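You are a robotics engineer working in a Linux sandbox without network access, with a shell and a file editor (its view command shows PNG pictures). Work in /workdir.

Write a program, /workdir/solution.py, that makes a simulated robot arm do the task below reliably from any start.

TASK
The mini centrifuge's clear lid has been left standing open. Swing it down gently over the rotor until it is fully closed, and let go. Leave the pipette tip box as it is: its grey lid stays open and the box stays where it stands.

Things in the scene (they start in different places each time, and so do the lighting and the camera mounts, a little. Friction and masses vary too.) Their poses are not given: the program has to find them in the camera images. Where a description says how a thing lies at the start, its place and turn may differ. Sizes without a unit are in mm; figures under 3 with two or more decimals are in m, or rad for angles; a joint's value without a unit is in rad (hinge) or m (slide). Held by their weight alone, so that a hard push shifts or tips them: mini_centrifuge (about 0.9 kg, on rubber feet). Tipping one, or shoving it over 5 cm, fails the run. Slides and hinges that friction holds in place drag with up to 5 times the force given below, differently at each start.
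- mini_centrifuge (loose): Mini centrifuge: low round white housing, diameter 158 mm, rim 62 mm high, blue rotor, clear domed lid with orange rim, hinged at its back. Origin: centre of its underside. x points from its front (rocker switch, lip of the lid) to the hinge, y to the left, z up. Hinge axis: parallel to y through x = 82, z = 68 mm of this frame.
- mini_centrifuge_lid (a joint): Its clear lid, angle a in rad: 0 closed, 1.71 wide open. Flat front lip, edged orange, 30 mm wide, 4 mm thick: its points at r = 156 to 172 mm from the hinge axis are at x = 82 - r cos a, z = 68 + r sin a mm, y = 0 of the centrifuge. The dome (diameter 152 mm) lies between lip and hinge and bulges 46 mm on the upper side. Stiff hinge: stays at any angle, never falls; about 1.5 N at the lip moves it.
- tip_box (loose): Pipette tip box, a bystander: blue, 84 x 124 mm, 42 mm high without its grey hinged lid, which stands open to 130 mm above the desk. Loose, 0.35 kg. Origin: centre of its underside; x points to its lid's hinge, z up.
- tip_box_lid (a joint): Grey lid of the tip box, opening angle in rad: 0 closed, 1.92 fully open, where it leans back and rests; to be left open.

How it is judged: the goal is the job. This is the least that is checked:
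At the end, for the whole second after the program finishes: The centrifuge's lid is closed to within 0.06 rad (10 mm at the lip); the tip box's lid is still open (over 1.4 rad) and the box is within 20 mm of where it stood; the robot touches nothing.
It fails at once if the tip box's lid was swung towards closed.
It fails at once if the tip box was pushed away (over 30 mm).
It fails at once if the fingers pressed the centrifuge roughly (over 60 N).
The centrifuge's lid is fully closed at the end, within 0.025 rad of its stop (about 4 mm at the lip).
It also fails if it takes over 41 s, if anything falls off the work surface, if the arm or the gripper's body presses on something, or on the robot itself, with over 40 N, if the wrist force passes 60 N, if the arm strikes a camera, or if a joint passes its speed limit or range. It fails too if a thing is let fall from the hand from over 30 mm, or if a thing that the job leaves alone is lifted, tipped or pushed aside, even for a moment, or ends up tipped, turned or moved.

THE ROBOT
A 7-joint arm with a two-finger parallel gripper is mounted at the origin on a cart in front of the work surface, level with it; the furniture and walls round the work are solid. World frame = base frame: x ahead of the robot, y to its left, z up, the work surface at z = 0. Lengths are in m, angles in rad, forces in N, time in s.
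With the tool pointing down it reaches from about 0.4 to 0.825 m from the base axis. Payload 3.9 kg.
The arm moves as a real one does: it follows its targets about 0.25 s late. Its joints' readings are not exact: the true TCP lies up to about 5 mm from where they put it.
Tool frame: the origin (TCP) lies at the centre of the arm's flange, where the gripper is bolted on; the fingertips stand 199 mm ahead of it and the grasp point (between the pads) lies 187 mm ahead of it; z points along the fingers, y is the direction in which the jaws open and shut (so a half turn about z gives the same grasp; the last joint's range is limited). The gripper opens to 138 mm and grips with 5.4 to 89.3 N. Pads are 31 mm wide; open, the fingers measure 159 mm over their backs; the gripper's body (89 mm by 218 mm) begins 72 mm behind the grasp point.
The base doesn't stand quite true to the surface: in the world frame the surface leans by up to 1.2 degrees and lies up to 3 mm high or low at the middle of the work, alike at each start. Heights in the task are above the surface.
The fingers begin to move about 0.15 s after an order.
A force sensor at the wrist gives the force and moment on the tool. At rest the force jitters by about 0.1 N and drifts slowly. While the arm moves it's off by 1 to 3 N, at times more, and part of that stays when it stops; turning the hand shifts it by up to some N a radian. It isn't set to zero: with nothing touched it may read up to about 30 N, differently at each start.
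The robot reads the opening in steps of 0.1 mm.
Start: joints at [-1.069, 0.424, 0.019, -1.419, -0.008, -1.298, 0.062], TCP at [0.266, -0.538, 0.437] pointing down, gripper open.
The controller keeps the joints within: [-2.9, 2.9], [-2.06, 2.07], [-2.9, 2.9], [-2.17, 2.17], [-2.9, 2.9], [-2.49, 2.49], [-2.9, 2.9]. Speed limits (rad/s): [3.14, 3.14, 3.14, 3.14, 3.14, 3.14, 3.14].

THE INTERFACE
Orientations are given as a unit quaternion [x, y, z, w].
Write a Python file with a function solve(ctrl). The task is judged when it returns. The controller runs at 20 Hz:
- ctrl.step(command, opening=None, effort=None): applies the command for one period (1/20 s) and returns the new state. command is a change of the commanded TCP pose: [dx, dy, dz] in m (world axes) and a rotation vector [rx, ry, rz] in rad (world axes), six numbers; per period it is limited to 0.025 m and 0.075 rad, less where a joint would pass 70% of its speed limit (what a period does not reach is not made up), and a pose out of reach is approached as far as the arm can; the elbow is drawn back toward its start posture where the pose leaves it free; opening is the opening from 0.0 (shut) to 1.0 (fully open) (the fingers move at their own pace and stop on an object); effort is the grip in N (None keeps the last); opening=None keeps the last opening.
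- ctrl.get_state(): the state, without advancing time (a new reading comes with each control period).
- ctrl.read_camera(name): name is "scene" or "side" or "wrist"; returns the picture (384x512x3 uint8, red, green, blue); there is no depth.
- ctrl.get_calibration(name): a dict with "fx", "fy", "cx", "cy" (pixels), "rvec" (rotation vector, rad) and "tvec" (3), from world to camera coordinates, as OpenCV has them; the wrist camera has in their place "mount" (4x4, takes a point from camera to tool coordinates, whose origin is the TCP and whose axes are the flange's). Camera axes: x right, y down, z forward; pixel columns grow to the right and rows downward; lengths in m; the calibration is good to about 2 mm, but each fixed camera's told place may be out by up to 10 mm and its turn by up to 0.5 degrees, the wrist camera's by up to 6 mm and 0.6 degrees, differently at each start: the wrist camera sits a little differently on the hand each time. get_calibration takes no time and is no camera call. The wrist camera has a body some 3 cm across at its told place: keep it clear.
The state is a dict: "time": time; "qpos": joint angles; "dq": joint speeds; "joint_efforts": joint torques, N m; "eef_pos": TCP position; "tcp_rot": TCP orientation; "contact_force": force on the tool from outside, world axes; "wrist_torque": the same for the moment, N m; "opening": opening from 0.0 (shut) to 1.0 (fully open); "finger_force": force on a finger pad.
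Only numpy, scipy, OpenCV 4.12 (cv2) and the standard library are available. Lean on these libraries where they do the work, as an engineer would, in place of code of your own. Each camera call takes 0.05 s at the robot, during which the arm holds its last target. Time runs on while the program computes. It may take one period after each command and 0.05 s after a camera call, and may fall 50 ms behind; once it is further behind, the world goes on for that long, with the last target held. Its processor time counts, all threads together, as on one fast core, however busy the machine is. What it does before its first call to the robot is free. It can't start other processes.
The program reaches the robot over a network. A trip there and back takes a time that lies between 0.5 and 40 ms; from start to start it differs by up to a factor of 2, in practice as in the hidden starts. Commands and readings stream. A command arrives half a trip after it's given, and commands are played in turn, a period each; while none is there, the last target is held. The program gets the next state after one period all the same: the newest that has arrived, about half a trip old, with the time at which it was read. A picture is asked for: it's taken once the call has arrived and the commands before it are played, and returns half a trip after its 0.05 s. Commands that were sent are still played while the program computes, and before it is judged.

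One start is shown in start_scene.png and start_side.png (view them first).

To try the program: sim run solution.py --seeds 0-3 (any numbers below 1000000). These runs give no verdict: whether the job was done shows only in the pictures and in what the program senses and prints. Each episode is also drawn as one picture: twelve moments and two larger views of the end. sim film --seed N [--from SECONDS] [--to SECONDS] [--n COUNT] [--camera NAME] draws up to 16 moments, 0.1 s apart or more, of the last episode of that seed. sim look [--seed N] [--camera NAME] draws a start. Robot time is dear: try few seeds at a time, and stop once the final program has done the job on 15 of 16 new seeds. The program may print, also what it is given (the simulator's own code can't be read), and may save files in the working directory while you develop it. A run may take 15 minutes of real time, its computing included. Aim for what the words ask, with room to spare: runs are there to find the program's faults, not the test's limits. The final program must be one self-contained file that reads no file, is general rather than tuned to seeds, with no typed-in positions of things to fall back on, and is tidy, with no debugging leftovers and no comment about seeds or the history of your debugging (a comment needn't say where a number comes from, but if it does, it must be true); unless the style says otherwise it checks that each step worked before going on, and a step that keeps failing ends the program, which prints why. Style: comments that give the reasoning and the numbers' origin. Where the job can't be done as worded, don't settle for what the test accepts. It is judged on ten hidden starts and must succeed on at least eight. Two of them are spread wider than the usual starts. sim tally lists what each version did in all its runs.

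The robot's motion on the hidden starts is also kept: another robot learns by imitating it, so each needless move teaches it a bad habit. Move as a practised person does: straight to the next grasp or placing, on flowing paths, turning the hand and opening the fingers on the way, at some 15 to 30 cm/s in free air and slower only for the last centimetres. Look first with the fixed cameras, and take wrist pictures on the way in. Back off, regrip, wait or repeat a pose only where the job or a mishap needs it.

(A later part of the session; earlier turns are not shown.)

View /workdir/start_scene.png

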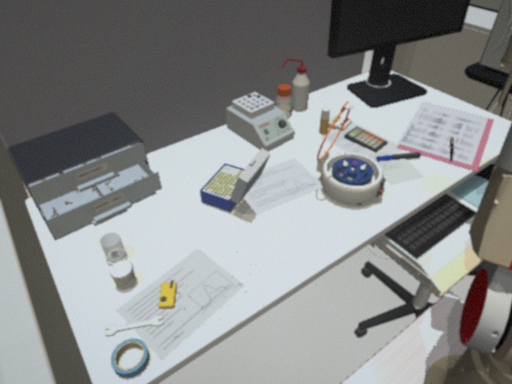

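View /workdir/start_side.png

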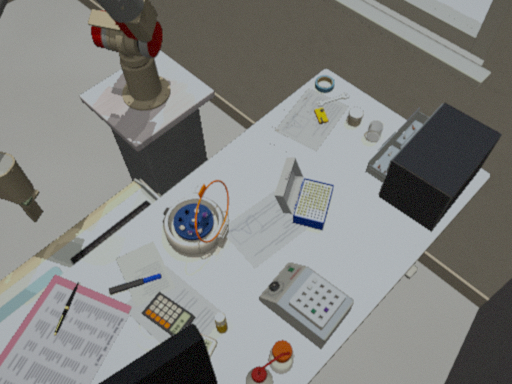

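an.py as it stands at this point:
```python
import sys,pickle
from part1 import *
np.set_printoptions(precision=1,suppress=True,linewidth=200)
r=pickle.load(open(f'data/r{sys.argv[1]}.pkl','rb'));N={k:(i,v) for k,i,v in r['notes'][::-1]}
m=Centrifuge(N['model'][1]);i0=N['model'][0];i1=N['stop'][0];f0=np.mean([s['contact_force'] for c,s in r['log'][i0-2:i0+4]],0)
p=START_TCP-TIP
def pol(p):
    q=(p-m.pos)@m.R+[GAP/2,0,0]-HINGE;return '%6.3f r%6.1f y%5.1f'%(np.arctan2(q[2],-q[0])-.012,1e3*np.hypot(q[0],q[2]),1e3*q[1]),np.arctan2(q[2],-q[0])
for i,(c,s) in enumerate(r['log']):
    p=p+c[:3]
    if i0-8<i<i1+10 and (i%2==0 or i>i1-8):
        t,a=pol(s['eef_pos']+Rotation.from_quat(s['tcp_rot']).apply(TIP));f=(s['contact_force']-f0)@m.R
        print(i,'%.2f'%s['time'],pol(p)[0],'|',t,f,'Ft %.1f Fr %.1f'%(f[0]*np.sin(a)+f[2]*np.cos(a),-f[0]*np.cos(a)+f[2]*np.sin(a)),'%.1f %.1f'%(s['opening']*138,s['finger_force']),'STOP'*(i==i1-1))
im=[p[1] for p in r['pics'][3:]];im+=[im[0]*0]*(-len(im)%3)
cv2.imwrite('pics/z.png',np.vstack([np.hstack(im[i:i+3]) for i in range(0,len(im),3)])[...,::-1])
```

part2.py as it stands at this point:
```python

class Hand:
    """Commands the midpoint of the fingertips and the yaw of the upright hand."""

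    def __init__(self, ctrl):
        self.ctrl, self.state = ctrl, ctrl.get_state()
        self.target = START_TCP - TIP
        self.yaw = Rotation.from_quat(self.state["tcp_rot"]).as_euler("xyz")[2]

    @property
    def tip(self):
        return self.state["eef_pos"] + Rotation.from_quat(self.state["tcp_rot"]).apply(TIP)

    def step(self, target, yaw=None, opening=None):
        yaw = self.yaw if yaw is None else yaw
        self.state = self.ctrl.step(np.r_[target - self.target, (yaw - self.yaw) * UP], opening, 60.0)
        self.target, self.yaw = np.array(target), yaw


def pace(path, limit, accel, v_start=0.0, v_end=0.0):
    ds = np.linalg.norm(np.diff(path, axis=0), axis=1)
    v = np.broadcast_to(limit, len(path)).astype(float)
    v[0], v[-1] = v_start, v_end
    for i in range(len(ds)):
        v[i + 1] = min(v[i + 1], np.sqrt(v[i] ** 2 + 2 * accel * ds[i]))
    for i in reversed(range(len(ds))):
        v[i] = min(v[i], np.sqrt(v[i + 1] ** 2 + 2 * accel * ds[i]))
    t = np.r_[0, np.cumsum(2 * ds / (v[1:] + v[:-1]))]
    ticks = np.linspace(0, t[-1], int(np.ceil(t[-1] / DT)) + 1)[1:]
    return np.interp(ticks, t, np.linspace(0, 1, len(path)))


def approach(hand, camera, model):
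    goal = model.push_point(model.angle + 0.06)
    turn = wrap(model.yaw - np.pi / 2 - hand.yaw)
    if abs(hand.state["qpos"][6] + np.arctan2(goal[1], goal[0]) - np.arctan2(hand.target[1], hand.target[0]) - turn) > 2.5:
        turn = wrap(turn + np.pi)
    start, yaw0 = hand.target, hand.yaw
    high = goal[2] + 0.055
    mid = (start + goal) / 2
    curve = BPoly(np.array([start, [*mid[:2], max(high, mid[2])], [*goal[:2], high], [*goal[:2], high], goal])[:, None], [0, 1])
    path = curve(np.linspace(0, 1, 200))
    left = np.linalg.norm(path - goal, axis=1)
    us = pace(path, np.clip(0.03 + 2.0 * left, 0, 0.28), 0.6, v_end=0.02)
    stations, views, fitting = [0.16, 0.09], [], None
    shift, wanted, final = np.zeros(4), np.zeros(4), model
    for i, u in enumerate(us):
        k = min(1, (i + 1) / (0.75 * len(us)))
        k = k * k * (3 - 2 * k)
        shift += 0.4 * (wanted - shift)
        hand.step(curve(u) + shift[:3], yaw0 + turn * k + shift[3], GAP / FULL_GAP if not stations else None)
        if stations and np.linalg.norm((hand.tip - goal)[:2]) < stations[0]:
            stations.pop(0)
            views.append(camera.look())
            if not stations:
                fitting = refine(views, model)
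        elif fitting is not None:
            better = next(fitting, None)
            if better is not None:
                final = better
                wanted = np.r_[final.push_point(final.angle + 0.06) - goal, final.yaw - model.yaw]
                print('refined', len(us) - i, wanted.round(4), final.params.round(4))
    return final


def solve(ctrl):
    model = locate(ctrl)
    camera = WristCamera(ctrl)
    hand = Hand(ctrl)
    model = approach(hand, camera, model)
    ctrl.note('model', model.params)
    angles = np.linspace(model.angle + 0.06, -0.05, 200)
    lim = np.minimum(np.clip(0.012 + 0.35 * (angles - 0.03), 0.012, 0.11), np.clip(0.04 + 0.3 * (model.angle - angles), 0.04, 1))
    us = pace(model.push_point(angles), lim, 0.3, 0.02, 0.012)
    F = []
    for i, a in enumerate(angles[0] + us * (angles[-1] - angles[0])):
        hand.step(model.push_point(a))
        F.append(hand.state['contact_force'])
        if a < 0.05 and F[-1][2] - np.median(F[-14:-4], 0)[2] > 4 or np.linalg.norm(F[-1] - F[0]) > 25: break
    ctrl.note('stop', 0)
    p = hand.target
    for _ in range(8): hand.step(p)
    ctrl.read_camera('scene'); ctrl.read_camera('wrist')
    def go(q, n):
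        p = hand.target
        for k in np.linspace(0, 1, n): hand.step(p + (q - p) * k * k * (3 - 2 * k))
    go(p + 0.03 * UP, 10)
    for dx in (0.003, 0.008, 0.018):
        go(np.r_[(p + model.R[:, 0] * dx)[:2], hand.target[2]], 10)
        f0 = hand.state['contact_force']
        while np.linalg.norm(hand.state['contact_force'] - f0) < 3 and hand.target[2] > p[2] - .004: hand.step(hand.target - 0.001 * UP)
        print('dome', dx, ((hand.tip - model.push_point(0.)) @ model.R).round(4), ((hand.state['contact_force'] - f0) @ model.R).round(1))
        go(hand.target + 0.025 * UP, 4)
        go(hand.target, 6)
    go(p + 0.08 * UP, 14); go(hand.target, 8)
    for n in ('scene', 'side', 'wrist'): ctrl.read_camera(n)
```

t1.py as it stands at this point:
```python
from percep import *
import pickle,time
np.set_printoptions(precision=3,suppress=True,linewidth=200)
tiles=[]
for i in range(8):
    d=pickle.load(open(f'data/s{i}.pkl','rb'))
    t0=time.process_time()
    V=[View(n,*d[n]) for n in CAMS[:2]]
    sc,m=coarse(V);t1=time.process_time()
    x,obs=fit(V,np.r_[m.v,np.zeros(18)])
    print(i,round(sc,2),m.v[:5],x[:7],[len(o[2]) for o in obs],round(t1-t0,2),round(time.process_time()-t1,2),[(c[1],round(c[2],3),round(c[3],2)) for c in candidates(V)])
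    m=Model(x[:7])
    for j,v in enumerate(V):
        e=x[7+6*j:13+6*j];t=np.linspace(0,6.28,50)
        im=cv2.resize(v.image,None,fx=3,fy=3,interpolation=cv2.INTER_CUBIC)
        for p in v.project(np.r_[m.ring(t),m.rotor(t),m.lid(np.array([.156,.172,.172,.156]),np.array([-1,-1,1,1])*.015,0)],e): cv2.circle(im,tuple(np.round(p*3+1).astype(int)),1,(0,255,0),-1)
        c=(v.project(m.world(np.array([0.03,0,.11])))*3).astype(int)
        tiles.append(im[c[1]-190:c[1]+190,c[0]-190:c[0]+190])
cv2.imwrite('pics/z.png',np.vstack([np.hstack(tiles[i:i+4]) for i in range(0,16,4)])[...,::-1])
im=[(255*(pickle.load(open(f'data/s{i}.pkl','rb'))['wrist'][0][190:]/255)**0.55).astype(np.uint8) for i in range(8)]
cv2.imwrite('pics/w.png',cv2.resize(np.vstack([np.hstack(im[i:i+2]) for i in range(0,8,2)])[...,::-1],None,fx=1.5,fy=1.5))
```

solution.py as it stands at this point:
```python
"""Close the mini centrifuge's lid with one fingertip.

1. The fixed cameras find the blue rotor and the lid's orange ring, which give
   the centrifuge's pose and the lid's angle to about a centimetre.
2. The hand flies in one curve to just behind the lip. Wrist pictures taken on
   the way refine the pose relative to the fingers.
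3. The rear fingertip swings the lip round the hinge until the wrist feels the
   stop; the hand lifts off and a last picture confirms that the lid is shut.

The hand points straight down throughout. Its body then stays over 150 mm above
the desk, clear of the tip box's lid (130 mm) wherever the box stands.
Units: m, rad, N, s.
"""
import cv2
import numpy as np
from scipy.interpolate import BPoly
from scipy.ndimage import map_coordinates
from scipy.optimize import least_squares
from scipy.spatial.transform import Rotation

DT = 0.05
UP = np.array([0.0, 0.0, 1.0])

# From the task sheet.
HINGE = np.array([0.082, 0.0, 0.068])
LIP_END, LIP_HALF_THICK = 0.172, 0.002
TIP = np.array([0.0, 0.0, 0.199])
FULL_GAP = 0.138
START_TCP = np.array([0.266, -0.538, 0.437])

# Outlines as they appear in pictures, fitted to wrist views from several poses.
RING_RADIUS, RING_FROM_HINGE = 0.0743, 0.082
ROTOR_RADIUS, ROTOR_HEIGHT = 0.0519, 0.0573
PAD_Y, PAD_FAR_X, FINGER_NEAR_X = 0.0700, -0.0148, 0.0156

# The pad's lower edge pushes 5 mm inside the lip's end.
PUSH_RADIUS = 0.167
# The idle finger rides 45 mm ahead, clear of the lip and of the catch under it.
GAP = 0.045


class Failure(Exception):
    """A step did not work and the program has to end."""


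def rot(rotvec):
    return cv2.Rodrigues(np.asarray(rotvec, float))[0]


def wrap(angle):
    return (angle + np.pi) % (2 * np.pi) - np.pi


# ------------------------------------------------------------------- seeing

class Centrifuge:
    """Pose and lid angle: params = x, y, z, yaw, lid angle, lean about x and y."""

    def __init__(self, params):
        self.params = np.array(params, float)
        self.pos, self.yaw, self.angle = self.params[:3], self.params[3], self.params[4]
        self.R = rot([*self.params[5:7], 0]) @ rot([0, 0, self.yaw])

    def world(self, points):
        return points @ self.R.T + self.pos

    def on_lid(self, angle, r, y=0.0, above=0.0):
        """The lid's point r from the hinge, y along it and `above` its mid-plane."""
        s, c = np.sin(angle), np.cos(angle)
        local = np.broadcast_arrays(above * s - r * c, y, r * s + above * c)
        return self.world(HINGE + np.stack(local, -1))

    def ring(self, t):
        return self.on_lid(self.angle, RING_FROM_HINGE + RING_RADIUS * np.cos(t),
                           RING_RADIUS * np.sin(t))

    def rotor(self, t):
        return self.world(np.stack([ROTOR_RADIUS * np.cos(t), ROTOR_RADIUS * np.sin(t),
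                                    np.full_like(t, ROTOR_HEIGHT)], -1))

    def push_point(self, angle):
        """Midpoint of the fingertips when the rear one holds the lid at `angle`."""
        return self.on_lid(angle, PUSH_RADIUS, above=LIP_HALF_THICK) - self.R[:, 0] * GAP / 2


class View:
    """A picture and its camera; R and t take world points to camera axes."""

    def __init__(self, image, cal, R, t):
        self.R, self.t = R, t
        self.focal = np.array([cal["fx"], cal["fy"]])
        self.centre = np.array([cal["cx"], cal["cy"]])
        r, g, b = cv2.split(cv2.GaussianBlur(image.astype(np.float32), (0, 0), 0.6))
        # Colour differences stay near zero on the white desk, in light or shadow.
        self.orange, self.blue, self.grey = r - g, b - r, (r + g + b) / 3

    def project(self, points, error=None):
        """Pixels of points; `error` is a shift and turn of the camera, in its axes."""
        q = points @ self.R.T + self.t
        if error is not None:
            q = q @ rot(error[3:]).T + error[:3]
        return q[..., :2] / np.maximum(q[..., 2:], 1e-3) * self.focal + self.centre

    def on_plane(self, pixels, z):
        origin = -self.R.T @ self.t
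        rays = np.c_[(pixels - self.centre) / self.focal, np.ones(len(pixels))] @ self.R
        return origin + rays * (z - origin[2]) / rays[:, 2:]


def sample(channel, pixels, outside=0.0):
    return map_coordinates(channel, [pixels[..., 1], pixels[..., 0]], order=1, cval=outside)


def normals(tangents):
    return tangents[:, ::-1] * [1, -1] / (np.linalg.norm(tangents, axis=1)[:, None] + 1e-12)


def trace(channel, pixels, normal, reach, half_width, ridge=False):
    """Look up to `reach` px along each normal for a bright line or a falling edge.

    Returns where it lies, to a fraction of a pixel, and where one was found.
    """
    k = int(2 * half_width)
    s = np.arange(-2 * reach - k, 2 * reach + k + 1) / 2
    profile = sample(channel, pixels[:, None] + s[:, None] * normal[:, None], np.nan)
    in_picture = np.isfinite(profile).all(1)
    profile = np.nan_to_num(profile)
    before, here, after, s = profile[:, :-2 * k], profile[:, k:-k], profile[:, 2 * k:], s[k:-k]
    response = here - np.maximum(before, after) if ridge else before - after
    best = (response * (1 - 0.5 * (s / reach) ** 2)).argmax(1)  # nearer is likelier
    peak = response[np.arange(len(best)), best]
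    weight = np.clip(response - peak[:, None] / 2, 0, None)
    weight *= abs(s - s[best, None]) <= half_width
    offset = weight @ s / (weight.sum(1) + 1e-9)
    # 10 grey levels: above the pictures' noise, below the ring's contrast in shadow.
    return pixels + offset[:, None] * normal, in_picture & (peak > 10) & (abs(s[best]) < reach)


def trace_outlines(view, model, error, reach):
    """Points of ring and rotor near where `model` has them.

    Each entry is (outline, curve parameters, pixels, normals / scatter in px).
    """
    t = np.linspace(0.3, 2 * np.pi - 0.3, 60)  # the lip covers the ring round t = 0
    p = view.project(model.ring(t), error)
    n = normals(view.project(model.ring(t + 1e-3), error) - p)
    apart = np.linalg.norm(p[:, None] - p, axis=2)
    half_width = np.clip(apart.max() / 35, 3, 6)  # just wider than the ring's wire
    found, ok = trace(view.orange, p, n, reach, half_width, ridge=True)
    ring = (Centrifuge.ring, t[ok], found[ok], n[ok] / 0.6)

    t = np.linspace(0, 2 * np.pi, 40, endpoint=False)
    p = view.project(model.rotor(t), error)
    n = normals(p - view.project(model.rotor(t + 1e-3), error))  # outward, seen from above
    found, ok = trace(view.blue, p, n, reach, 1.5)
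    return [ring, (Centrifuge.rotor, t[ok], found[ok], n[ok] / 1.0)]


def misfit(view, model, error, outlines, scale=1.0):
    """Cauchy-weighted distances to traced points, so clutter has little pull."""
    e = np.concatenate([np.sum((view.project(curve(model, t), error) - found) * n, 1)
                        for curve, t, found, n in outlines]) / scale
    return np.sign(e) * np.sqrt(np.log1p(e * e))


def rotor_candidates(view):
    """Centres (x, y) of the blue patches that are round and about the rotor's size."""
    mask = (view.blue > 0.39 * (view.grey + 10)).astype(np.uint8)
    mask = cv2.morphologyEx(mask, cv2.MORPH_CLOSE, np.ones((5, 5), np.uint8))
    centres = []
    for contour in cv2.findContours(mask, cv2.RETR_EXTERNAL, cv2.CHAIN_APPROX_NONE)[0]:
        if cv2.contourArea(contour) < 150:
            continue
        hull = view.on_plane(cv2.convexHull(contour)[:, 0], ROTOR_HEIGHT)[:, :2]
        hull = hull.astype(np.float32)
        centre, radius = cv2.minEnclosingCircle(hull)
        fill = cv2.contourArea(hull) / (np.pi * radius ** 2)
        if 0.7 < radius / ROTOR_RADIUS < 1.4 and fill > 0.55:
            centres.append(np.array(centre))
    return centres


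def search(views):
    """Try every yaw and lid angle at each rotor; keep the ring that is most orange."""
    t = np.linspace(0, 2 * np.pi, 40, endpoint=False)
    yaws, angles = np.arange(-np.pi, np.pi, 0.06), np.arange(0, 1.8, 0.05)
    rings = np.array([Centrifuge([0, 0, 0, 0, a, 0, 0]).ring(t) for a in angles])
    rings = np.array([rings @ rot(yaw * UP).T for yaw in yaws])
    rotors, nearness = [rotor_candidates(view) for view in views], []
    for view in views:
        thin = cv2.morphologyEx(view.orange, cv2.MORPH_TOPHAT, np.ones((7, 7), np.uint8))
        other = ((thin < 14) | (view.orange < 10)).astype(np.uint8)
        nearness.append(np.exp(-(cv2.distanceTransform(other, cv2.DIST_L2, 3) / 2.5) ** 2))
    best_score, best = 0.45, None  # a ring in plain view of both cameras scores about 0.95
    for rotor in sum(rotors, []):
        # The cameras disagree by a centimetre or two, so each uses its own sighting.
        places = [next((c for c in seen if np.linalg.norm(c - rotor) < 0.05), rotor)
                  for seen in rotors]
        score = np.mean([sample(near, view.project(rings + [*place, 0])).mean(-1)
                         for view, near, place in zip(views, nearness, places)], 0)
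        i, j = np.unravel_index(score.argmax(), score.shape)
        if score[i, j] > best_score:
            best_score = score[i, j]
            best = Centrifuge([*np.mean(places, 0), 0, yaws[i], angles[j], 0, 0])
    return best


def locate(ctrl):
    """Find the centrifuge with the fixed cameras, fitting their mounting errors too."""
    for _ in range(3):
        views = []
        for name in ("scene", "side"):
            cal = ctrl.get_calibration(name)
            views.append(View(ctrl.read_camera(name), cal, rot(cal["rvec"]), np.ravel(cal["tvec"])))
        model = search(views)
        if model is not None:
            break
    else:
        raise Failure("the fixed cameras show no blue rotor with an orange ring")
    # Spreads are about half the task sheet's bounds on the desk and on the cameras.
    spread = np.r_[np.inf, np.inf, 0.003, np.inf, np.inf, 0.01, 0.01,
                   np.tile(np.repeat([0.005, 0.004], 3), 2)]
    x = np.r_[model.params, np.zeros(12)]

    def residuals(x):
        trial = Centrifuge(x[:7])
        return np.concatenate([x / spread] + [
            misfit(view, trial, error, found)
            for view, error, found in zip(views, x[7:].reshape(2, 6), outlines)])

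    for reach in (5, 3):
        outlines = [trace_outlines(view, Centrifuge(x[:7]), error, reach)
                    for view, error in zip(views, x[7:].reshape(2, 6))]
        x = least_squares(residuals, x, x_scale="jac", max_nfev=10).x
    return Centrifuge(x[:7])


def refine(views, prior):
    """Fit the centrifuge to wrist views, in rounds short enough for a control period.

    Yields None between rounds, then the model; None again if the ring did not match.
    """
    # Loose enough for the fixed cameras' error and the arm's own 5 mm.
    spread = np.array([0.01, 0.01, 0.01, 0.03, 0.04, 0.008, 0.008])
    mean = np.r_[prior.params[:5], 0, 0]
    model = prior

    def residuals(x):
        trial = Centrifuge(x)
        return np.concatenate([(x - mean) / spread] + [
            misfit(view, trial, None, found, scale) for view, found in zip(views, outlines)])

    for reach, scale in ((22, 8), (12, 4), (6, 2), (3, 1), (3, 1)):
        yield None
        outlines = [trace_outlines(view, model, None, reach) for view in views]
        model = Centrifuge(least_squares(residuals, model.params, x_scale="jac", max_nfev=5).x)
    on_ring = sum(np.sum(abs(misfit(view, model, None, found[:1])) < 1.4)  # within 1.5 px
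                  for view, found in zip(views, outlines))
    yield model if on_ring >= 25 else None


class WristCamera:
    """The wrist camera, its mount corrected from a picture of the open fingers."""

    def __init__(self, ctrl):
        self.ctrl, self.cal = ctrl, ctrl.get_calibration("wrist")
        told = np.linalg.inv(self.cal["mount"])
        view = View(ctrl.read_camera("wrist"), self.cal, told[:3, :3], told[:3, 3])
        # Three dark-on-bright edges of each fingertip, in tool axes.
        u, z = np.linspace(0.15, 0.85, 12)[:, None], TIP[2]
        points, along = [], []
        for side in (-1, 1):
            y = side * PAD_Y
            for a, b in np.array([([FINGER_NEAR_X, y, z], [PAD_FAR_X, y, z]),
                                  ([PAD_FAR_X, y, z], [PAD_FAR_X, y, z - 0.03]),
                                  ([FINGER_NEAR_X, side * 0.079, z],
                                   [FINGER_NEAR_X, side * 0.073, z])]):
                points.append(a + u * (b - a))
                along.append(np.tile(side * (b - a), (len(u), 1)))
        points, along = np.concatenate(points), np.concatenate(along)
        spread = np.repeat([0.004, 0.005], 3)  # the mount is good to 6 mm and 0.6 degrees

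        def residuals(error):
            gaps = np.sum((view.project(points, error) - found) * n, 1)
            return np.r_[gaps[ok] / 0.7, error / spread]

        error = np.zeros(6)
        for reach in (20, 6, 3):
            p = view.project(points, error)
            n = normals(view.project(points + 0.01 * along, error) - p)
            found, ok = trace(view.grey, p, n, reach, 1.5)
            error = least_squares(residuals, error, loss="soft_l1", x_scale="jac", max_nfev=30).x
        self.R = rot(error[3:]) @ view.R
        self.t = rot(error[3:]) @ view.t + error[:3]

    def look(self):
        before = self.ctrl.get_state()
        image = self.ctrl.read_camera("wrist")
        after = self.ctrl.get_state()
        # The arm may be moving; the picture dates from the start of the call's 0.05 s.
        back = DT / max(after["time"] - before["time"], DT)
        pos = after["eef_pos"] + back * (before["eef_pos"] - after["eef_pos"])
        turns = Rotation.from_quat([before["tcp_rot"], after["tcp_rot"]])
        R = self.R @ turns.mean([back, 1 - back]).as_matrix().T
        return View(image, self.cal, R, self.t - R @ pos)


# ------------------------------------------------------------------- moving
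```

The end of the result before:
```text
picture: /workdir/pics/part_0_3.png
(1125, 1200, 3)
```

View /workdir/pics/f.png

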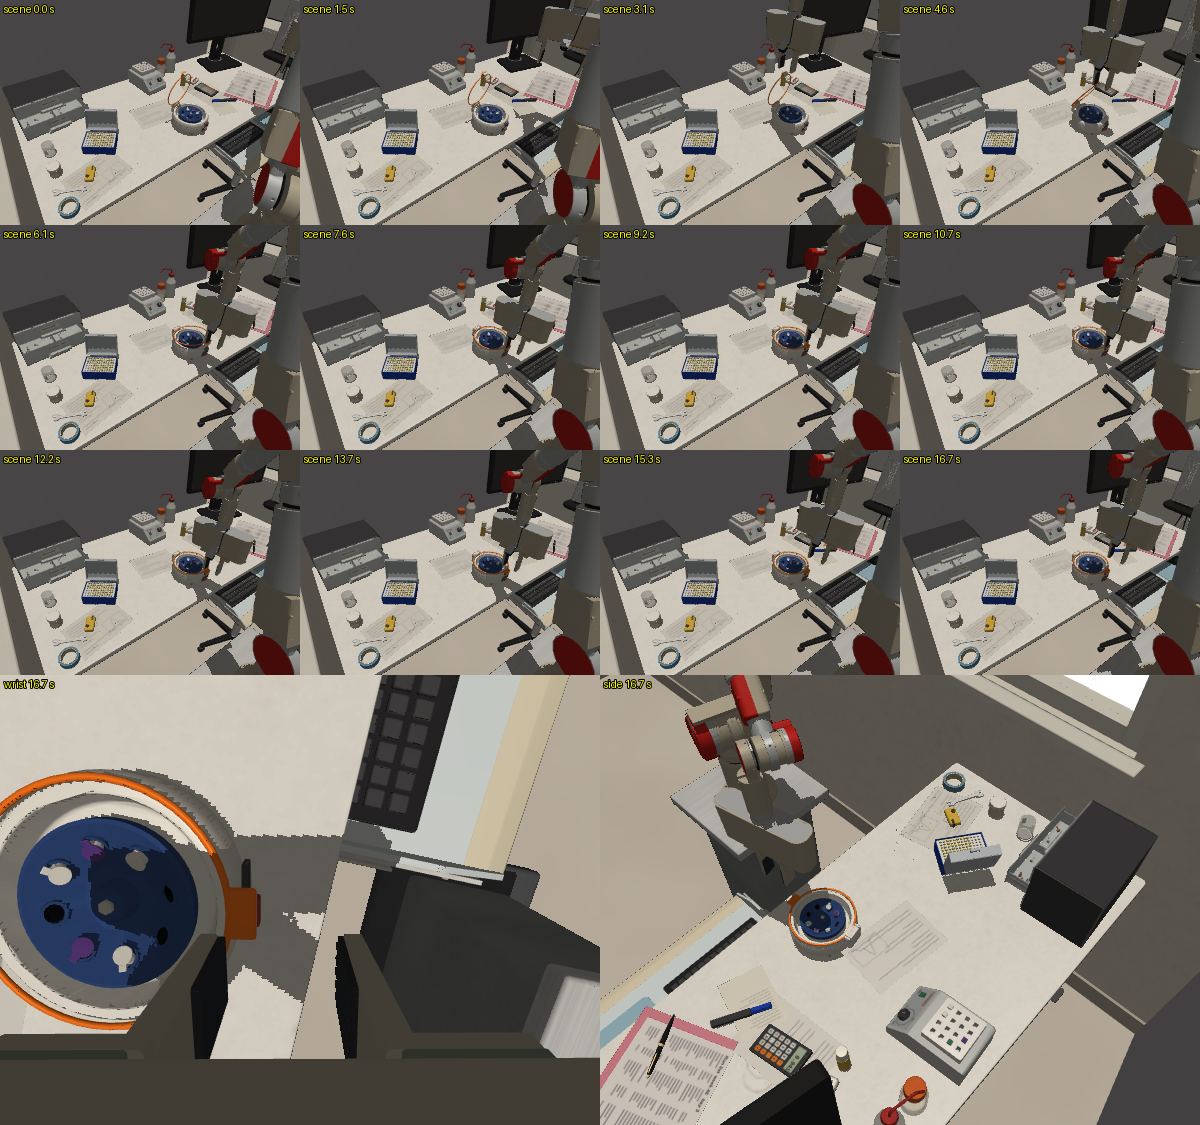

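```bash
cd /workdir; python3 - <<'E'
s=open('part1.py').read()
a=s.index("# From the task sheet."); b=s.index("class Failure")
s=s[:a]+'''# From the task sheet.
HINGE = np.array([0.082, 0.0, 0.068])  # in the centrifuge's frame
LIP_HALF_THICK = 0.002
TIP = np.array([0.0, 0.0, 0.199])  # fingertips in the tool frame
FULL_GAP = 0.138
FINGER_THICK = (0.159 - FULL_GAP) / 2
START_TCP = np.array([0.266, -0.538, 0.437])  # the controller's first target

# Outlines as they appear in pictures, fitted to wrist views from several poses.
RING_RADIUS, ROTOR_RADIUS, ROTOR_HEIGHT = 0.0743, 0.0519, 0.0573
PAD_Y, PAD_FAR_X, FINGER_NEAR_X = 0.0700, -0.0156, 0.0138
RING_FROM_HINGE = HINGE[0]  # shut, the ring is centred on the housing

# A stiff hinge takes up to 7.5 N at a lip 0.23 m up, some four times what tips
# the centrifuge, unless the finger also bears towards the hinge. So the pad's
# edge pushes just 5 mm from the dome's foot (at r = 0.1545, found by touch):
# should the housing start to rock, the dome comes up against the fingertip.
PUSH_RADIUS = 0.1595
# The dome rises at about 62 degrees (also by touch), so below this lid angle
# the fingertip's back edge rests on it and takes over the pushing.
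ROLL_ANGLE = 0.65
# The idle finger rides 45 mm ahead, clear of the lip and of the catch under it.
GAP = 0.045
GRIP = 60.0  # keeps the pushing finger from giving way
STANDOFF = 0.07  # the finger comes down 11 mm behind the lip
OVERTRAVEL = 0.08  # feel for the stop up to 13 mm past where it is expected
CREEP = 0.010  # speed at the stop; the arm's lag then overshoots by only 2.5 mm
STOP_RISE = 3.5  # force above the hinge's drag that marks the stop
JAM_FORCE = 25.0  # over three times the stiffest hinge, well under the 60 N allowed
SHUT = 0.02  # lid angle taken as shut; the task allows 0.025


'''+s[b:]
s=s.replace('''        return self.on_lid(angle, PUSH_RADIUS, above=LIP_HALF_THICK) - self.R[:, 0] * GAP / 2
''','''        # Whichever edge is pushing pivots on one spot of the lid and does not scrape.
        low = np.minimum(angle, ROLL_ANGLE)
        r = PUSH_RADIUS + FINGER_THICK * (np.cos(low) - np.cos(ROLL_ANGLE))
        above = LIP_HALF_THICK + FINGER_THICK * (np.sin(ROLL_ANGLE) - np.sin(low))
        return self.on_lid(angle, r, above=above) - self.R[:, 0] * GAP / 2
''')
open('part1.py','w').write(s)
E
cat > part2.py <<'E'

class Hand:
    """Commands the midpoint of the fingertips and the yaw of the upright hand."""

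    def __init__(self, ctrl):
        self.ctrl, self.state = ctrl, ctrl.get_state()
        # Commands add to the controller's target, from which the first reading
        # differs by a few millimetres.
        self.target = START_TCP - TIP
        self.yaw = Rotation.from_quat(self.state["tcp_rot"]).as_euler("xyz")[2]
        self.readings = [self.state["contact_force"]]
        self.tare()

    @property
    def tip(self):
        return self.state["eef_pos"] + Rotation.from_quat(self.state["tcp_rot"]).apply(TIP)

    @property
    def force(self):
        return self.state["contact_force"] - self.zero

    def tare(self):
        self.zero = np.median(self.readings[-6:], axis=0)

    def step(self, target, yaw=None, opening=None):
        yaw = self.yaw if yaw is None else yaw
        command = np.r_[target - self.target, (yaw - self.yaw) * UP]
        # Stay inside the controller's limits per period, as it drops any excess.
        command /= max(1.0, np.linalg.norm(command[:3]) / 0.02, abs(command[5]) / 0.07)
        self.state = self.ctrl.step(command, opening, GRIP)
        self.target, self.yaw = self.target + command[:3], self.yaw + command[5]
        self.readings.append(self.state["contact_force"])


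def pace(path, limit, accel, v_start=0.0, v_end=0.0):
    """How far along `path` (0 to 1) to be at each period, within speed and acceleration."""
    ds = np.linalg.norm(np.diff(path, axis=0), axis=1)
    v = np.broadcast_to(limit, len(path)).astype(float)
    v[0], v[-1] = v_start, v_end
    for i in range(len(ds)):
        v[i + 1] = min(v[i + 1], np.sqrt(v[i] ** 2 + 2 * accel * ds[i]))
    for i in reversed(range(len(ds))):
        v[i] = min(v[i], np.sqrt(v[i + 1] ** 2 + 2 * accel * ds[i]))
    t = np.r_[0, np.cumsum(2 * ds / (v[1:] + v[:-1]))]
    ticks = np.linspace(0, t[-1], int(np.ceil(t[-1] / DT)) + 1)[1:]
    return np.interp(ticks, t, np.linspace(0, 1, len(path)))


def turn_to_lid(hand, model):
    """The hand's turn that sets the pads parallel to the hinge."""
    # With the tool down, joint 7 follows the bearing from the base less the hand's yaw.
    bearing = np.arctan2(model.pos[1], model.pos[0]) - np.arctan2(hand.tip[1], hand.tip[0])
    turns = wrap(model.yaw + np.array([-0.5, 0.5]) * np.pi - hand.yaw)
    # The shorter of the two, unless it leaves joint 7 under 0.4 rad from its limit.
    return min(turns, key=lambda t: (abs(hand.state["qpos"][6] + bearing - t) > 2.5, abs(t)))


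def approach(hand, camera, model):
    """Fly over the lid and come down behind its lip; returns the refined model."""
    start, start_yaw, turn = hand.target, hand.yaw, turn_to_lid(hand, model)
    goal = model.push_point(model.angle + STANDOFF)
    over = goal + 0.065 * UP
    if np.linalg.norm((start - model.pos)[:2]) < 0.15:
        via = [np.r_[start[:2], over[2]]] * 2  # beside the lid already: rise first
    else:
        via = [np.r_[(start[:2] + goal[:2]) / 2, over[2]]]
    curve = BPoly(np.array([start, *via, over, over, goal])[:, None], [0, 1])
    path = curve(np.linspace(0, 1, 200))
    # 28 cm/s, less if the hand needs the time to turn, and slowing towards the lip.
    cruise = min(0.28, max(0.05, 0.7 * np.linalg.norm(goal - start) / (abs(turn) + 1e-6)))
    limit = np.minimum(cruise, 0.03 + 2.0 * np.linalg.norm(path - goal, axis=1))
    schedule = pace(path, limit, accel=0.6, v_end=0.025)

    # Two viewpoints, since the ring may be edge-on from one of them.
    stations, views, rounds = [0.11, 0.05], [], iter(())
    refined, shift = model, np.zeros(4)
    for i, u in enumerate(schedule, 1):
        # Ease into the wrist camera's correction of place and yaw.
        wanted = np.r_[refined.push_point(refined.angle + STANDOFF) - goal,
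                       refined.yaw - model.yaw]
        shift += max(0.35, 1 / (len(schedule) - i + 1)) * (wanted - shift)
        k = min(1.0, i / (0.75 * len(schedule)))  # the turn ends before the descent
        # The fingers hide less of the first picture while they are wide open.
        hand.step(curve(u) + shift[:3], start_yaw + turn * k * k * (3 - 2 * k) + shift[3],
                  GAP / FULL_GAP if views else None)
        if np.linalg.norm(hand.force) > JAM_FORCE / 2:
            lift(hand)
            raise Failure("the hand met something on its way to the lid")
        if stations and np.linalg.norm((hand.tip - goal)[:2]) < stations[0]:
            stations.pop(0)
            views.append(camera.look())
            if not stations:
                rounds = refine(views, model)
        else:
            refined = next(rounds, None) or refined
    if np.linalg.norm(hand.tip - hand.target) > 0.035:  # the lag alone is about 15 mm
        raise Failure("the lid is out of the arm's reach")
    if refined is model:
        print("the wrist camera did not find the ring; going by the earlier estimate")
    return refined


def swing(hand, model):
    """Push the lid round its hinge; returns whether the wrist felt the stop."""
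    hand.tare()
    angles = np.linspace(model.angle + STANDOFF, -OVERTRAVEL, 200)
    # Meet the lip at 3.5 cm/s, sweep at 12 cm/s, and creep over the last millimetres.
    limit = np.minimum(0.035 + 0.3 * np.maximum(model.angle - angles, 0),
                       np.clip(CREEP + 0.4 * (angles - 0.015), CREEP, 0.12))
    schedule = pace(model.push_point(angles), limit, accel=0.3, v_start=0.025, v_end=CREEP)
    drag = [0.0] * 4
    for angle in np.interp(schedule, [0, 1], angles[[0, -1]]):
        hand.step(model.push_point(angle))
        # Near shut the push is vertical: steady drag, then a sharp rise at the stop.
        drag.append(hand.force[2])
        nearly_shut = hand.tip[2] < model.push_point(0.0)[2] + 0.012
        if nearly_shut and drag[-1] > np.median(drag[-14:-3]) + STOP_RISE:
            return True
        if np.linalg.norm(hand.force) > JAM_FORCE:
            print(f"the lid jammed near {angle:.2f} rad")
            break
    return False


def lift(hand):
    """Let go: 7 cm straight up, which also brings the whole lid into the wrist's view."""
    # The target runs ahead of the arm; taking that lead back ends the pressing at once.
    start = np.r_[hand.target[:2], max(hand.target[2], hand.tip[2]) + 0.002]
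    rise = 0.07 * UP
    for u in pace(np.linspace(start, start + rise, 50), 0.2, accel=0.8):
        hand.step(start + u * rise)
    for _ in range(6):  # the arm's lag
        hand.step(start + rise)


def inspect(ctrl, camera, model):
    """Measure the lid's angle after a swing, supposing at first that it is shut."""
    views = [camera.look()]
    *_, seen = refine(views, Centrifuge(np.r_[model.pos, model.yaw, 0.0, model.params[5:]]))
    if seen is None:
        model = locate(ctrl)
        *_, seen = refine(views, model)
    return seen or model


def solve(ctrl):
    try:
        model = locate(ctrl)
        camera, hand = WristCamera(ctrl), Hand(ctrl)
        for _ in range(3):
            model = approach(hand, camera, model)
            felt_stop = swing(hand, model)
            lift(hand)
            model = inspect(ctrl, camera, model)
            print(f"stop {'felt' if felt_stop else 'not felt'}, lid seen at {model.angle:.3f} rad")
            if model.angle < SHUT:
                return
        raise Failure("the lid is still open after three swings")
    except Failure as reason:
        print("giving up:", reason)
E
cat > hooks.py <<'E'

_swing,_inspect,_approach=swing,inspect,approach
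WATCH=False
def approach(hand,camera,model):
    m=_approach(hand,camera,model)
    print('model',m.params.round(3),'corr',((m.push_point(m.angle)-model.push_point(model.angle))@m.R*1e3).round(1),'lag',np.linalg.norm(hand.tip-hand.target).round(3)); return m
def swing(hand,model):
    hand.ctrl.note('model',model.params); st=hand.step; n=[0]; k0=len(hand.readings)
    def step(*a):
        st(*a); n[0]+=1
        if WATCH and n[0] in (6,16,21,27,36,48): hand.ctrl.read_camera('scene')
    hand.step=step; r=_swing(hand,model); hand.step=st; hand.ctrl.note('stop',0)
    F=(np.array(hand.readings[k0:])-hand.zero)@model.R
    print('stop at',((hand.tip-model.push_point(0.))@model.R*1e3).round(1),'drag',np.median(F[-14:-3],0).round(1),'max',np.linalg.norm(F[:-3],axis=1).max().round(1),'q7',hand.state['qpos'][6].round(2)); return r
def inspect(ctrl,camera,model):
    m=_inspect(ctrl,camera,model); print('moved',((m.pos-model.pos)@m.R*1e3).round(1),round(m.yaw-model.yaw,3),m.params[5:].round(3)); return m
E
cat > rock.py <<'E'
import sys,pickle
from part1 import *
np.set_printoptions(precision=1,suppress=True,linewidth=200)
rows=[]
for k in sys.argv[1:]:
    r=pickle.load(open(f'data/r{k}.pkl','rb'));m=Centrifuge(r['notes'][0][2]);row=[]
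    for n,im,cal,s0,s1 in r['pics'][1:]:
        if n!='scene':continue
        v=View(im,cal,rot(cal['rvec']),cal['tvec']);e=np.zeros(6)
        for reach in (8,4,3):
            o=trace_outlines(v,m,e,reach)[1:]
            e[:2]=least_squares(lambda d:misfit(v,m,np.r_[d,0,0,0,0],o,reach/3),e[:2],x_scale='jac').x
        if not row:e0=e.copy()
        print(k,round(s0['time'],2),(e-e0)[:2]*1e3)
        c=v.project(m.world(np.array([0,0,.09]))).astype(int);row.append(cv2.resize(im[c[1]-64:c[1]+64,c[0]-50:c[0]+50],None,fx=2.6,fy=2.6))
    rows.append(np.hstack(row))
cv2.imwrite('pics/w.png',np.vstack(rows)[...,::-1])
E
(cat part1.py part2.py hooks.py dev.py; echo WATCH=True) > run.py; sim run run.py --seeds 3-4; python3 an.py 1 | cut -c1-130|awk 'NR%2||NR>42'; python3 an.py 2|awk 'NR%2||NR>42'; python3 rock.py 1 2
```

View /workdir/pics/w.png

```text
seed 3: ran (10.1 s, 0.13 s of it while the program computed)
  peaks (forces smoothed over 0.04 s; joint_speed as a share of its limit): {'wrist_N': 8.83, 'joint_speed': 0.23}
  printed:
    model [ 4.770e-01 -1.570e-01  1.000e-03  2.150e-01  1.432e+00  1.100e-02
      1.400e-02] corr [-1.6 -0.7  0.2] lag 0.011
    stop at [-1.9  0.7 -5.6] drag [-1.4 -2.1  3.8] max 6.3 q7 0.95
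    moved [ 1.4 -2.5  4.5] -0.007 [-0.004  0.008]
    stop felt, lid seen at -0.026 rad
    record 1
seed 4: ran (11.36 s, 0.12 s of it while the program computed)
  peaks (forces smoothed over 0.04 s; joint_speed as a share of its limit): {'wrist_N': 6.32, 'joint_speed': 0.29}
  printed:
    model [ 0.596  0.103  0.008 -0.194  1.417 -0.005  0.002] corr [2.7 6.6 6.4] lag 0.01
    stop at [-0.6  2.2 -9.5] drag [-4.1 -0.1  3.2] max 6.6 q7 2.06
    moved [ 1.6  1.3 -4.8] -0.001 [0.003 0.005]
    stop not felt, lid seen at -0.007 rad
    record 2
seed 3 drawn, picture: /workdir/pics/film_12_3.png
seed 4 drawn, picture: /workdir/pics/film_12_4.png
2 run
50 2.99  1.507 r 169.0 y  0.2 |  1.527 r 187.5 y  0.5 [ 0.5  0.8 -0.2] Ft 0.5 Fr -0.2 45.0 0.0 
54 3.19  1.503 r 161.0 y  0.0 |  1.513 r 173.5 y -0.8 [-0.1  0.2 -0.2] Ft -0.1 Fr -0.2 45.0 0.0 
58 3.39  1.471 r 159.5 y -0.0 |  1.498 r 164.2 y -2.9 [-0.  -0.2 -0.2] Ft -0.0 Fr -0.2 45.0 0.0 
62 3.65  1.428 r 159.5 y -0.0 |  1.464 r 157.6 y -1.2 [ 0.3 -0.   0.5] Ft 0.4 Fr 0.5 45.0 0.0 
66 3.85  1.372 r 159.5 y  0.0 |  1.434 r 157.5 y -0.1 [ 0.1  0.3 -0.4] Ft 0.0 Fr -0.4 45.0 0.6 
70 4.05  1.292 r 159.5 y -0.0 |  1.404 r 159.9 y  0.4 [ 3.9 -1.3  4. ] Ft 4.5 Fr 3.3 45.0 1.9 
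74 4.32  1.175 r 159.5 y -0.0 |  1.299 r 159.8 y  0.5 [ 3.8 -1.1  3.3] Ft 4.5 Fr 2.2 45.0 1.9 
78 4.58  1.027 r 159.5 y -0.0 |  1.164 r 159.5 y  0.4 [ 3.  -0.7  3.7] Ft 4.2 Fr 2.3 45.0 2.0 
82 4.78  0.877 r 159.5 y -0.0 |  1.057 r 159.1 y  0.3 [ 3.2 -1.7  3.4] Ft 4.5 Fr 1.5 45.0 1.5 
86 5.05  0.728 r 159.5 y -0.0 |  0.895 r 158.9 y  0.3 [ 3.6 -1.5  3. ] Ft 4.7 Fr 0.1 45.0 1.6 
90 5.25  0.578 r 160.0 y  0.0 |  0.761 r 159.3 y -0.1 [ 1.5 -1.6  5.3] Ft 4.9 Fr 2.6 45.0 1.9 
94 5.52  0.429 r 160.8 y  0.0 |  0.585 r 160.0 y -0.5 [ 0.4 -0.6  4.6] Ft 4.1 Fr 2.2 45.0 2.0 
98 5.72  0.283 r 161.4 y  0.0 |  0.477 r 160.5 y -0.6 [ 0.6 -0.1  6.3] Ft 5.9 Fr 2.5 45.0 1.7 
102 5.92  0.180 r 161.7 y -0.0 |  0.329 r 161.1 y -0.7 [-1.5 -0.7  3.9] Ft 3.2 Fr 2.8 45.0 1.6 
106 6.17  0.119 r 161.8 y  0.0 |  0.193 r 161.9 y -0.3 [-1.2 -2.1  4.5] Ft 4.1 Fr 2.0 45.0 1.7 
110 6.38  0.083 r 161.8 y  0.0 |  0.135 r 161.9 y -0.4 [-0.6 -0.9  3.4] Ft 3.3 Fr 1.1 45.0 1.5 
114 6.58  0.061 r 161.8 y  0.0 |  0.095 r 162.2 y -0.3 [-1.2 -1.2  4.4] Ft 4.3 Fr 1.7 45.0 1.6 
118 6.78  0.048 r 161.9 y  0.0 |  0.070 r 162.1 y -0.4 [-0.9 -1.3  4.2] Ft 4.1 Fr 1.3 45.0 1.6 
122 6.97  0.035 r 161.9 y -0.0 |  0.054 r 162.1 y -0.4 [-1.4 -1.5  3.8] Ft 3.7 Fr 1.6 45.0 1.5 
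126 7.17  0.023 r 161.9 y -0.0 |  0.041 r 162.2 y -0.5 [-1.5 -2.   3.8] Ft 3.7 Fr 1.7 45.0 1.5 
130 7.38  0.011 r 161.9 y -0.0 |  0.028 r 162.1 y -0.6 [-1.4 -1.9  3.9] Ft 3.9 Fr 1.6 45.0 1.5 
133 7.53  0.002 r 161.9 y  0.0 |  0.019 r 162.5 y -0.2 [-1.2 -1.8  4.4] Ft 4.3 Fr 1.4 45.0 1.8 
134 7.58 -0.001 r 161.9 y -0.0 |  0.016 r 162.8 y  0.1 [-1.4 -1.8  4.5] Ft 4.4 Fr 1.5 45.0 1.8 
135 7.62 -0.004 r 161.9 y -0.0 |  0.013 r 163.1 y  0.4 [-1.3 -1.6  4.7] Ft 4.6 Fr 1.4 45.0 1.8 
136 7.67 -0.008 r 161.9 y -0.0 |  0.010 r 163.4 y  0.7 [-1.5 -1.7  5.1] Ft 5.0 Fr 1.6 45.0 1.8 
137 7.72 -0.011 r 161.9 y -0.0 |  0.007 r 163.5 y  0.8 [-2.2 -1.   7.3] Ft 7.3 Fr 2.4 45.0 2.7 
138 7.78 -0.014 r 161.9 y -0.0 |  0.005 r 163.5 y  0.7 [-2.7 -0.6  8.6] Ft 8.6 Fr 2.8 45.0 3.2 STOP
139 7.83  0.025 r 162.0 y  0.1 |  0.003 r 163.6 y  0.5 [-2.7 -0.8  9.3] Ft 9.3 Fr 2.8 45.0 3.2 
140 7.88  0.039 r 162.2 y  0.1 | -0.001 r 164.0 y  0.5 [-2.4 -1.   7. ] Ft 6.9 Fr 2.5 45.0 2.7 
141 7.92  0.065 r 162.5 y  0.2 | -0.001 r 164.0 y  0.5 [-2.1 -1.   5.7] Ft 5.7 Fr 2.2 45.0 2.3 
142 7.97  0.101 r 163.1 y  0.3 | -0.001 r 164.0 y  0.6 [-1.1 -1.1  5.3] Ft 5.2 Fr 1.1 45.0 2.2 
143 8.03  0.148 r 164.3 y  0.4 | -0.000 r 164.2 y  0.8 [-1.2 -1.4  3.3] Ft 3.3 Fr 1.2 45.0 1.2 
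144 8.07  0.202 r 166.0 y  0.5 |  0.005 r 164.5 y  2.7 [ 0.7 -1.7 -0. ] Ft -0.0 Fr -0.7 45.0 0.0 
145 8.12  0.255 r 168.3 y  0.6 |  0.022 r 165.5 y  6.9 [-1.5 -2.  -0.4] Ft -0.5 Fr 1.5 45.0 0.0 
146 8.18  0.306 r 171.1 y  0.7 |  0.052 r 163.9 y 10.8 [ 0.1 -0.5 -2.6] Ft -2.6 Fr -0.2 45.0 0.0 
147 8.22  0.348 r 173.7 y  0.8 |  0.098 r 161.1 y 12.0 [-0.2  0.7  0.3] Ft 0.3 Fr 0.3 45.0 0.0 
148 8.28  0.379 r 175.9 y  0.9 |  0.147 r 159.4 y 11.1 [0.5 1.9 0.8] Ft 0.8 Fr -0.4 45.0 0.0 
68 3.88  1.486 r 167.3 y -1.9 |  1.480 r 180.1 y -8.1 [-0.8  0.4 -0.4] Ft -0.8 Fr -0.3 45.0 0.0 
72 4.08  1.487 r 160.7 y -0.3 |  1.493 r 171.4 y -2.0 [-0.6  0.2 -0.3] Ft -0.6 Fr -0.2 45.0 0.0 
76 4.28  1.456 r 159.5 y -0.0 |  1.499 r 164.5 y  0.2 [ 0.2  0.3 -1. ] Ft 0.1 Fr -1.0 45.0 0.0 
80 4.55  1.413 r 159.5 y -0.0 |  1.456 r 156.1 y -1.3 [-0.1  0.9 -0.7] Ft -0.2 Fr -0.7 45.0 0.0 
84 4.75  1.358 r 159.5 y -0.0 |  1.425 r 156.8 y -2.7 [ 0.5 -0.4  1. ] Ft 0.6 Fr 1.0 45.0 0.0 
88 4.95  1.278 r 159.5 y -0.0 |  1.384 r 159.5 y -1.9 [ 1.9 -0.1  1.9] Ft 2.2 Fr 1.6 45.0 1.4 
92 5.22  1.163 r 159.5 y  0.0 |  1.286 r 159.8 y -1.8 [ 3.2 -0.5  1.6] Ft 3.5 Fr 0.7 45.0 1.4 
96 5.48  1.015 r 159.5 y -0.0 |  1.155 r 159.5 y -1.9 [ 2.2 -1.3  1.3] Ft 2.5 Fr 0.3 45.0 1.3 
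100 5.68  0.866 r 159.5 y -0.0 |  1.051 r 158.9 y -2.2 [ 2.7 -0.8  2.5] Ft 3.5 Fr 0.9 45.0 1.4 
104 5.95  0.718 r 159.5 y -0.0 |  0.888 r 159.1 y -1.7 [ 1.  -3.   2.5] Ft 2.3 Fr 1.3 45.0 1.3 
108 6.15  0.569 r 160.0 y -0.0 |  0.754 r 159.0 y -0.1 [ 1.  -2.   2.3] Ft 2.4 Fr 0.9 45.0 1.3 
112 6.42  0.421 r 160.8 y -0.0 |  0.574 r 160.0 y  0.1 [ 1.2 -2.   2.9] Ft 3.1 Fr 0.6 45.0 1.3 
116 6.62  0.276 r 161.4 y -0.0 |  0.457 r 160.9 y  0.0 [ 0.7 -2.   2.7] Ft 2.7 Fr 0.6 45.0 1.2 
120 6.82  0.176 r 161.7 y -0.0 |  0.332 r 161.7 y  0.0 [-0.1 -1.6  2. ] Ft 1.9 Fr 0.8 45.0 1.3 
124 7.08  0.117 r 161.8 y -0.0 |  0.189 r 162.5 y  1.6 [-0.6 -2.3  2.7] Ft 2.5 Fr 1.1 45.0 1.3 
128 7.28  0.081 r 161.8 y  0.0 |  0.131 r 163.0 y  1.6 [-1.5 -1.4  3.6] Ft 3.4 Fr 2.0 45.0 1.6 
132 7.48  0.061 r 161.8 y -0.0 |  0.090 r 163.3 y  1.5 [-3.4 -2.4  3.4] Ft 3.0 Fr 3.8 45.0 2.1 
136 7.68  0.047 r 161.9 y -0.0 |  0.065 r 163.4 y  1.4 [-4.3 -2.6  3.2] Ft 2.9 Fr 4.5 45.0 2.6 
140 7.88  0.035 r 161.9 y -0.0 |  0.052 r 162.4 y  3.2 [-2.3 -1.7  3.2] Ft 3.1 Fr 2.5 45.0 2.1 
144 8.08  0.023 r 161.9 y -0.0 |  0.039 r 162.5 y  3.0 [-3.7 -0.9  2.9] Ft 2.8 Fr 3.9 45.0 2.3 
148 8.28  0.011 r 161.9 y -0.0 |  0.027 r 162.6 y  3.0 [-3.5 -0.3  3.4] Ft 3.3 Fr 3.6 45.0 2.2 
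152 8.48 -0.002 r 161.9 y -0.0 |  0.015 r 162.7 y  3.0 [-3.9 -0.5  3.2] Ft 3.1 Fr 4.0 45.0 2.1 
154 8.58 -0.008 r 161.9 y  0.0 |  0.009 r 162.7 y  2.6 [-4.3 -0.8  2.9] Ft 2.8 Fr 4.4 45.0 2.4 
156 8.68 -0.014 r 161.9 y -0.0 |  0.002 r 162.7 y  2.6 [-4.5  1.1  3.1] Ft 3.0 Fr 4.6 45.0 2.6 
157 8.73 -0.017 r 161.9 y -0.0 | -0.001 r 162.7 y  2.6 [-5.1  1.7  3.1] Ft 3.0 Fr 5.1 45.0 2.7 
158 8.78 -0.020 r 161.9 y -0.0 | -0.004 r 162.7 y  2.6 [-5.4  2.5  3.4] Ft 3.4 Fr 5.5 45.0 2.9 
159 8.83 -0.023 r 161.9 y -0.0 | -0.007 r 162.7 y  2.5 [-5.6  2.3  2.9] Ft 2.9 Fr 5.6 45.0 2.8 
160 8.88 -0.026 r 161.9 y -0.0 | -0.010 r 162.5 y  2.4 [-5.1  2.2  3.5] Ft 3.5 Fr 5.1 45.0 2.7 
161 8.93 -0.029 r 161.9 y -0.0 | -0.013 r 162.3 y  2.2 [-4.9  2.1  3.4] Ft 3.4 Fr 4.9 45.0 2.7 
162 8.98 -0.032 r 161.9 y -0.0 | -0.016 r 162.3 y  2.2 [-4.9  2.2  3.1] Ft 3.1 Fr 4.9 45.0 2.7 
163 9.03 -0.035 r 161.9 y -0.0 | -0.019 r 162.3 y  2.2 [-5.1  2.3  3.2] Ft 3.2 Fr 5.1 45.0 2.7 STOP
164 9.08 -0.000 r 161.8 y -0.0 | -0.022 r 162.3 y  2.2 [-5.1  2.1  3.6] Ft 3.6 Fr 5.1 45.0 2.7 
165 9.13  0.014 r 161.9 y -0.0 | -0.025 r 162.3 y  2.1 [-4.9  2.2  3.3] Ft 3.4 Fr 4.8 45.0 2.6 
166 9.18  0.041 r 162.1 y -0.1 | -0.025 r 162.3 y  2.1 [-4.9  2.6  2.2] Ft 2.2 Fr 4.9 45.0 2.1 
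167 9.23  0.077 r 162.5 y -0.1 | -0.025 r 162.2 y  2.0 [-3.8  2.6  1.9] Ft 1.9 Fr 3.8 45.0 1.9 
168 9.28  0.124 r 163.4 y -0.1 | -0.024 r 162.3 y  1.2 [-0.5  1.8  0.4] Ft 0.4 Fr 0.5 45.0 0.4 
169 9.33  0.179 r 164.8 y -0.2 | -0.020 r 162.6 y -1.0 [ 0.2  0.2 -0.5] Ft -0.5 Fr -0.2 45.0 0.0 
170 9.38  0.233 r 166.8 y -0.2 | -0.002 r 163.4 y -3.4 [-0.6  0.3 -1. ] Ft -1.0 Fr 0.5 45.0 0.0 
171 9.43  0.285 r 169.3 y -0.3 |  0.033 r 164.0 y -5.8 [-2.3  0.1  0.1] Ft -0.0 Fr 2.3 45.0 0.0 
172 9.48  0.328 r 171.7 y -0.3 |  0.076 r 162.9 y -7.2 [-0.3  0.8  0.4] Ft 0.3 Fr 0.4 45.0 0.0 
173 9.53  0.360 r 173.8 y -0.3 |  0.126 r 162.2 y -7.0 [ 0.3 -0.8  1.1] Ft 1.2 Fr -0.1 45.0 0.0 
1 3.54 [0. 0.]
1 4.1 [-0.2  3.4]
1 4.42 [-0.6  3.2]
1 4.78 [-0.8  2.1]
1 5.3 [-0.9 -0.1]
1 5.97 [ 0.7 -1.2]
2 4.43 [0. 0.]
2 5.0 [ 0.2 -0.6]
2 5.32 [ 0.4 -0.5]
2 5.68 [ 0.2 -0.3]
2 6.2 [0.  0.1]
2 6.87 [-1.3  0.8]
```

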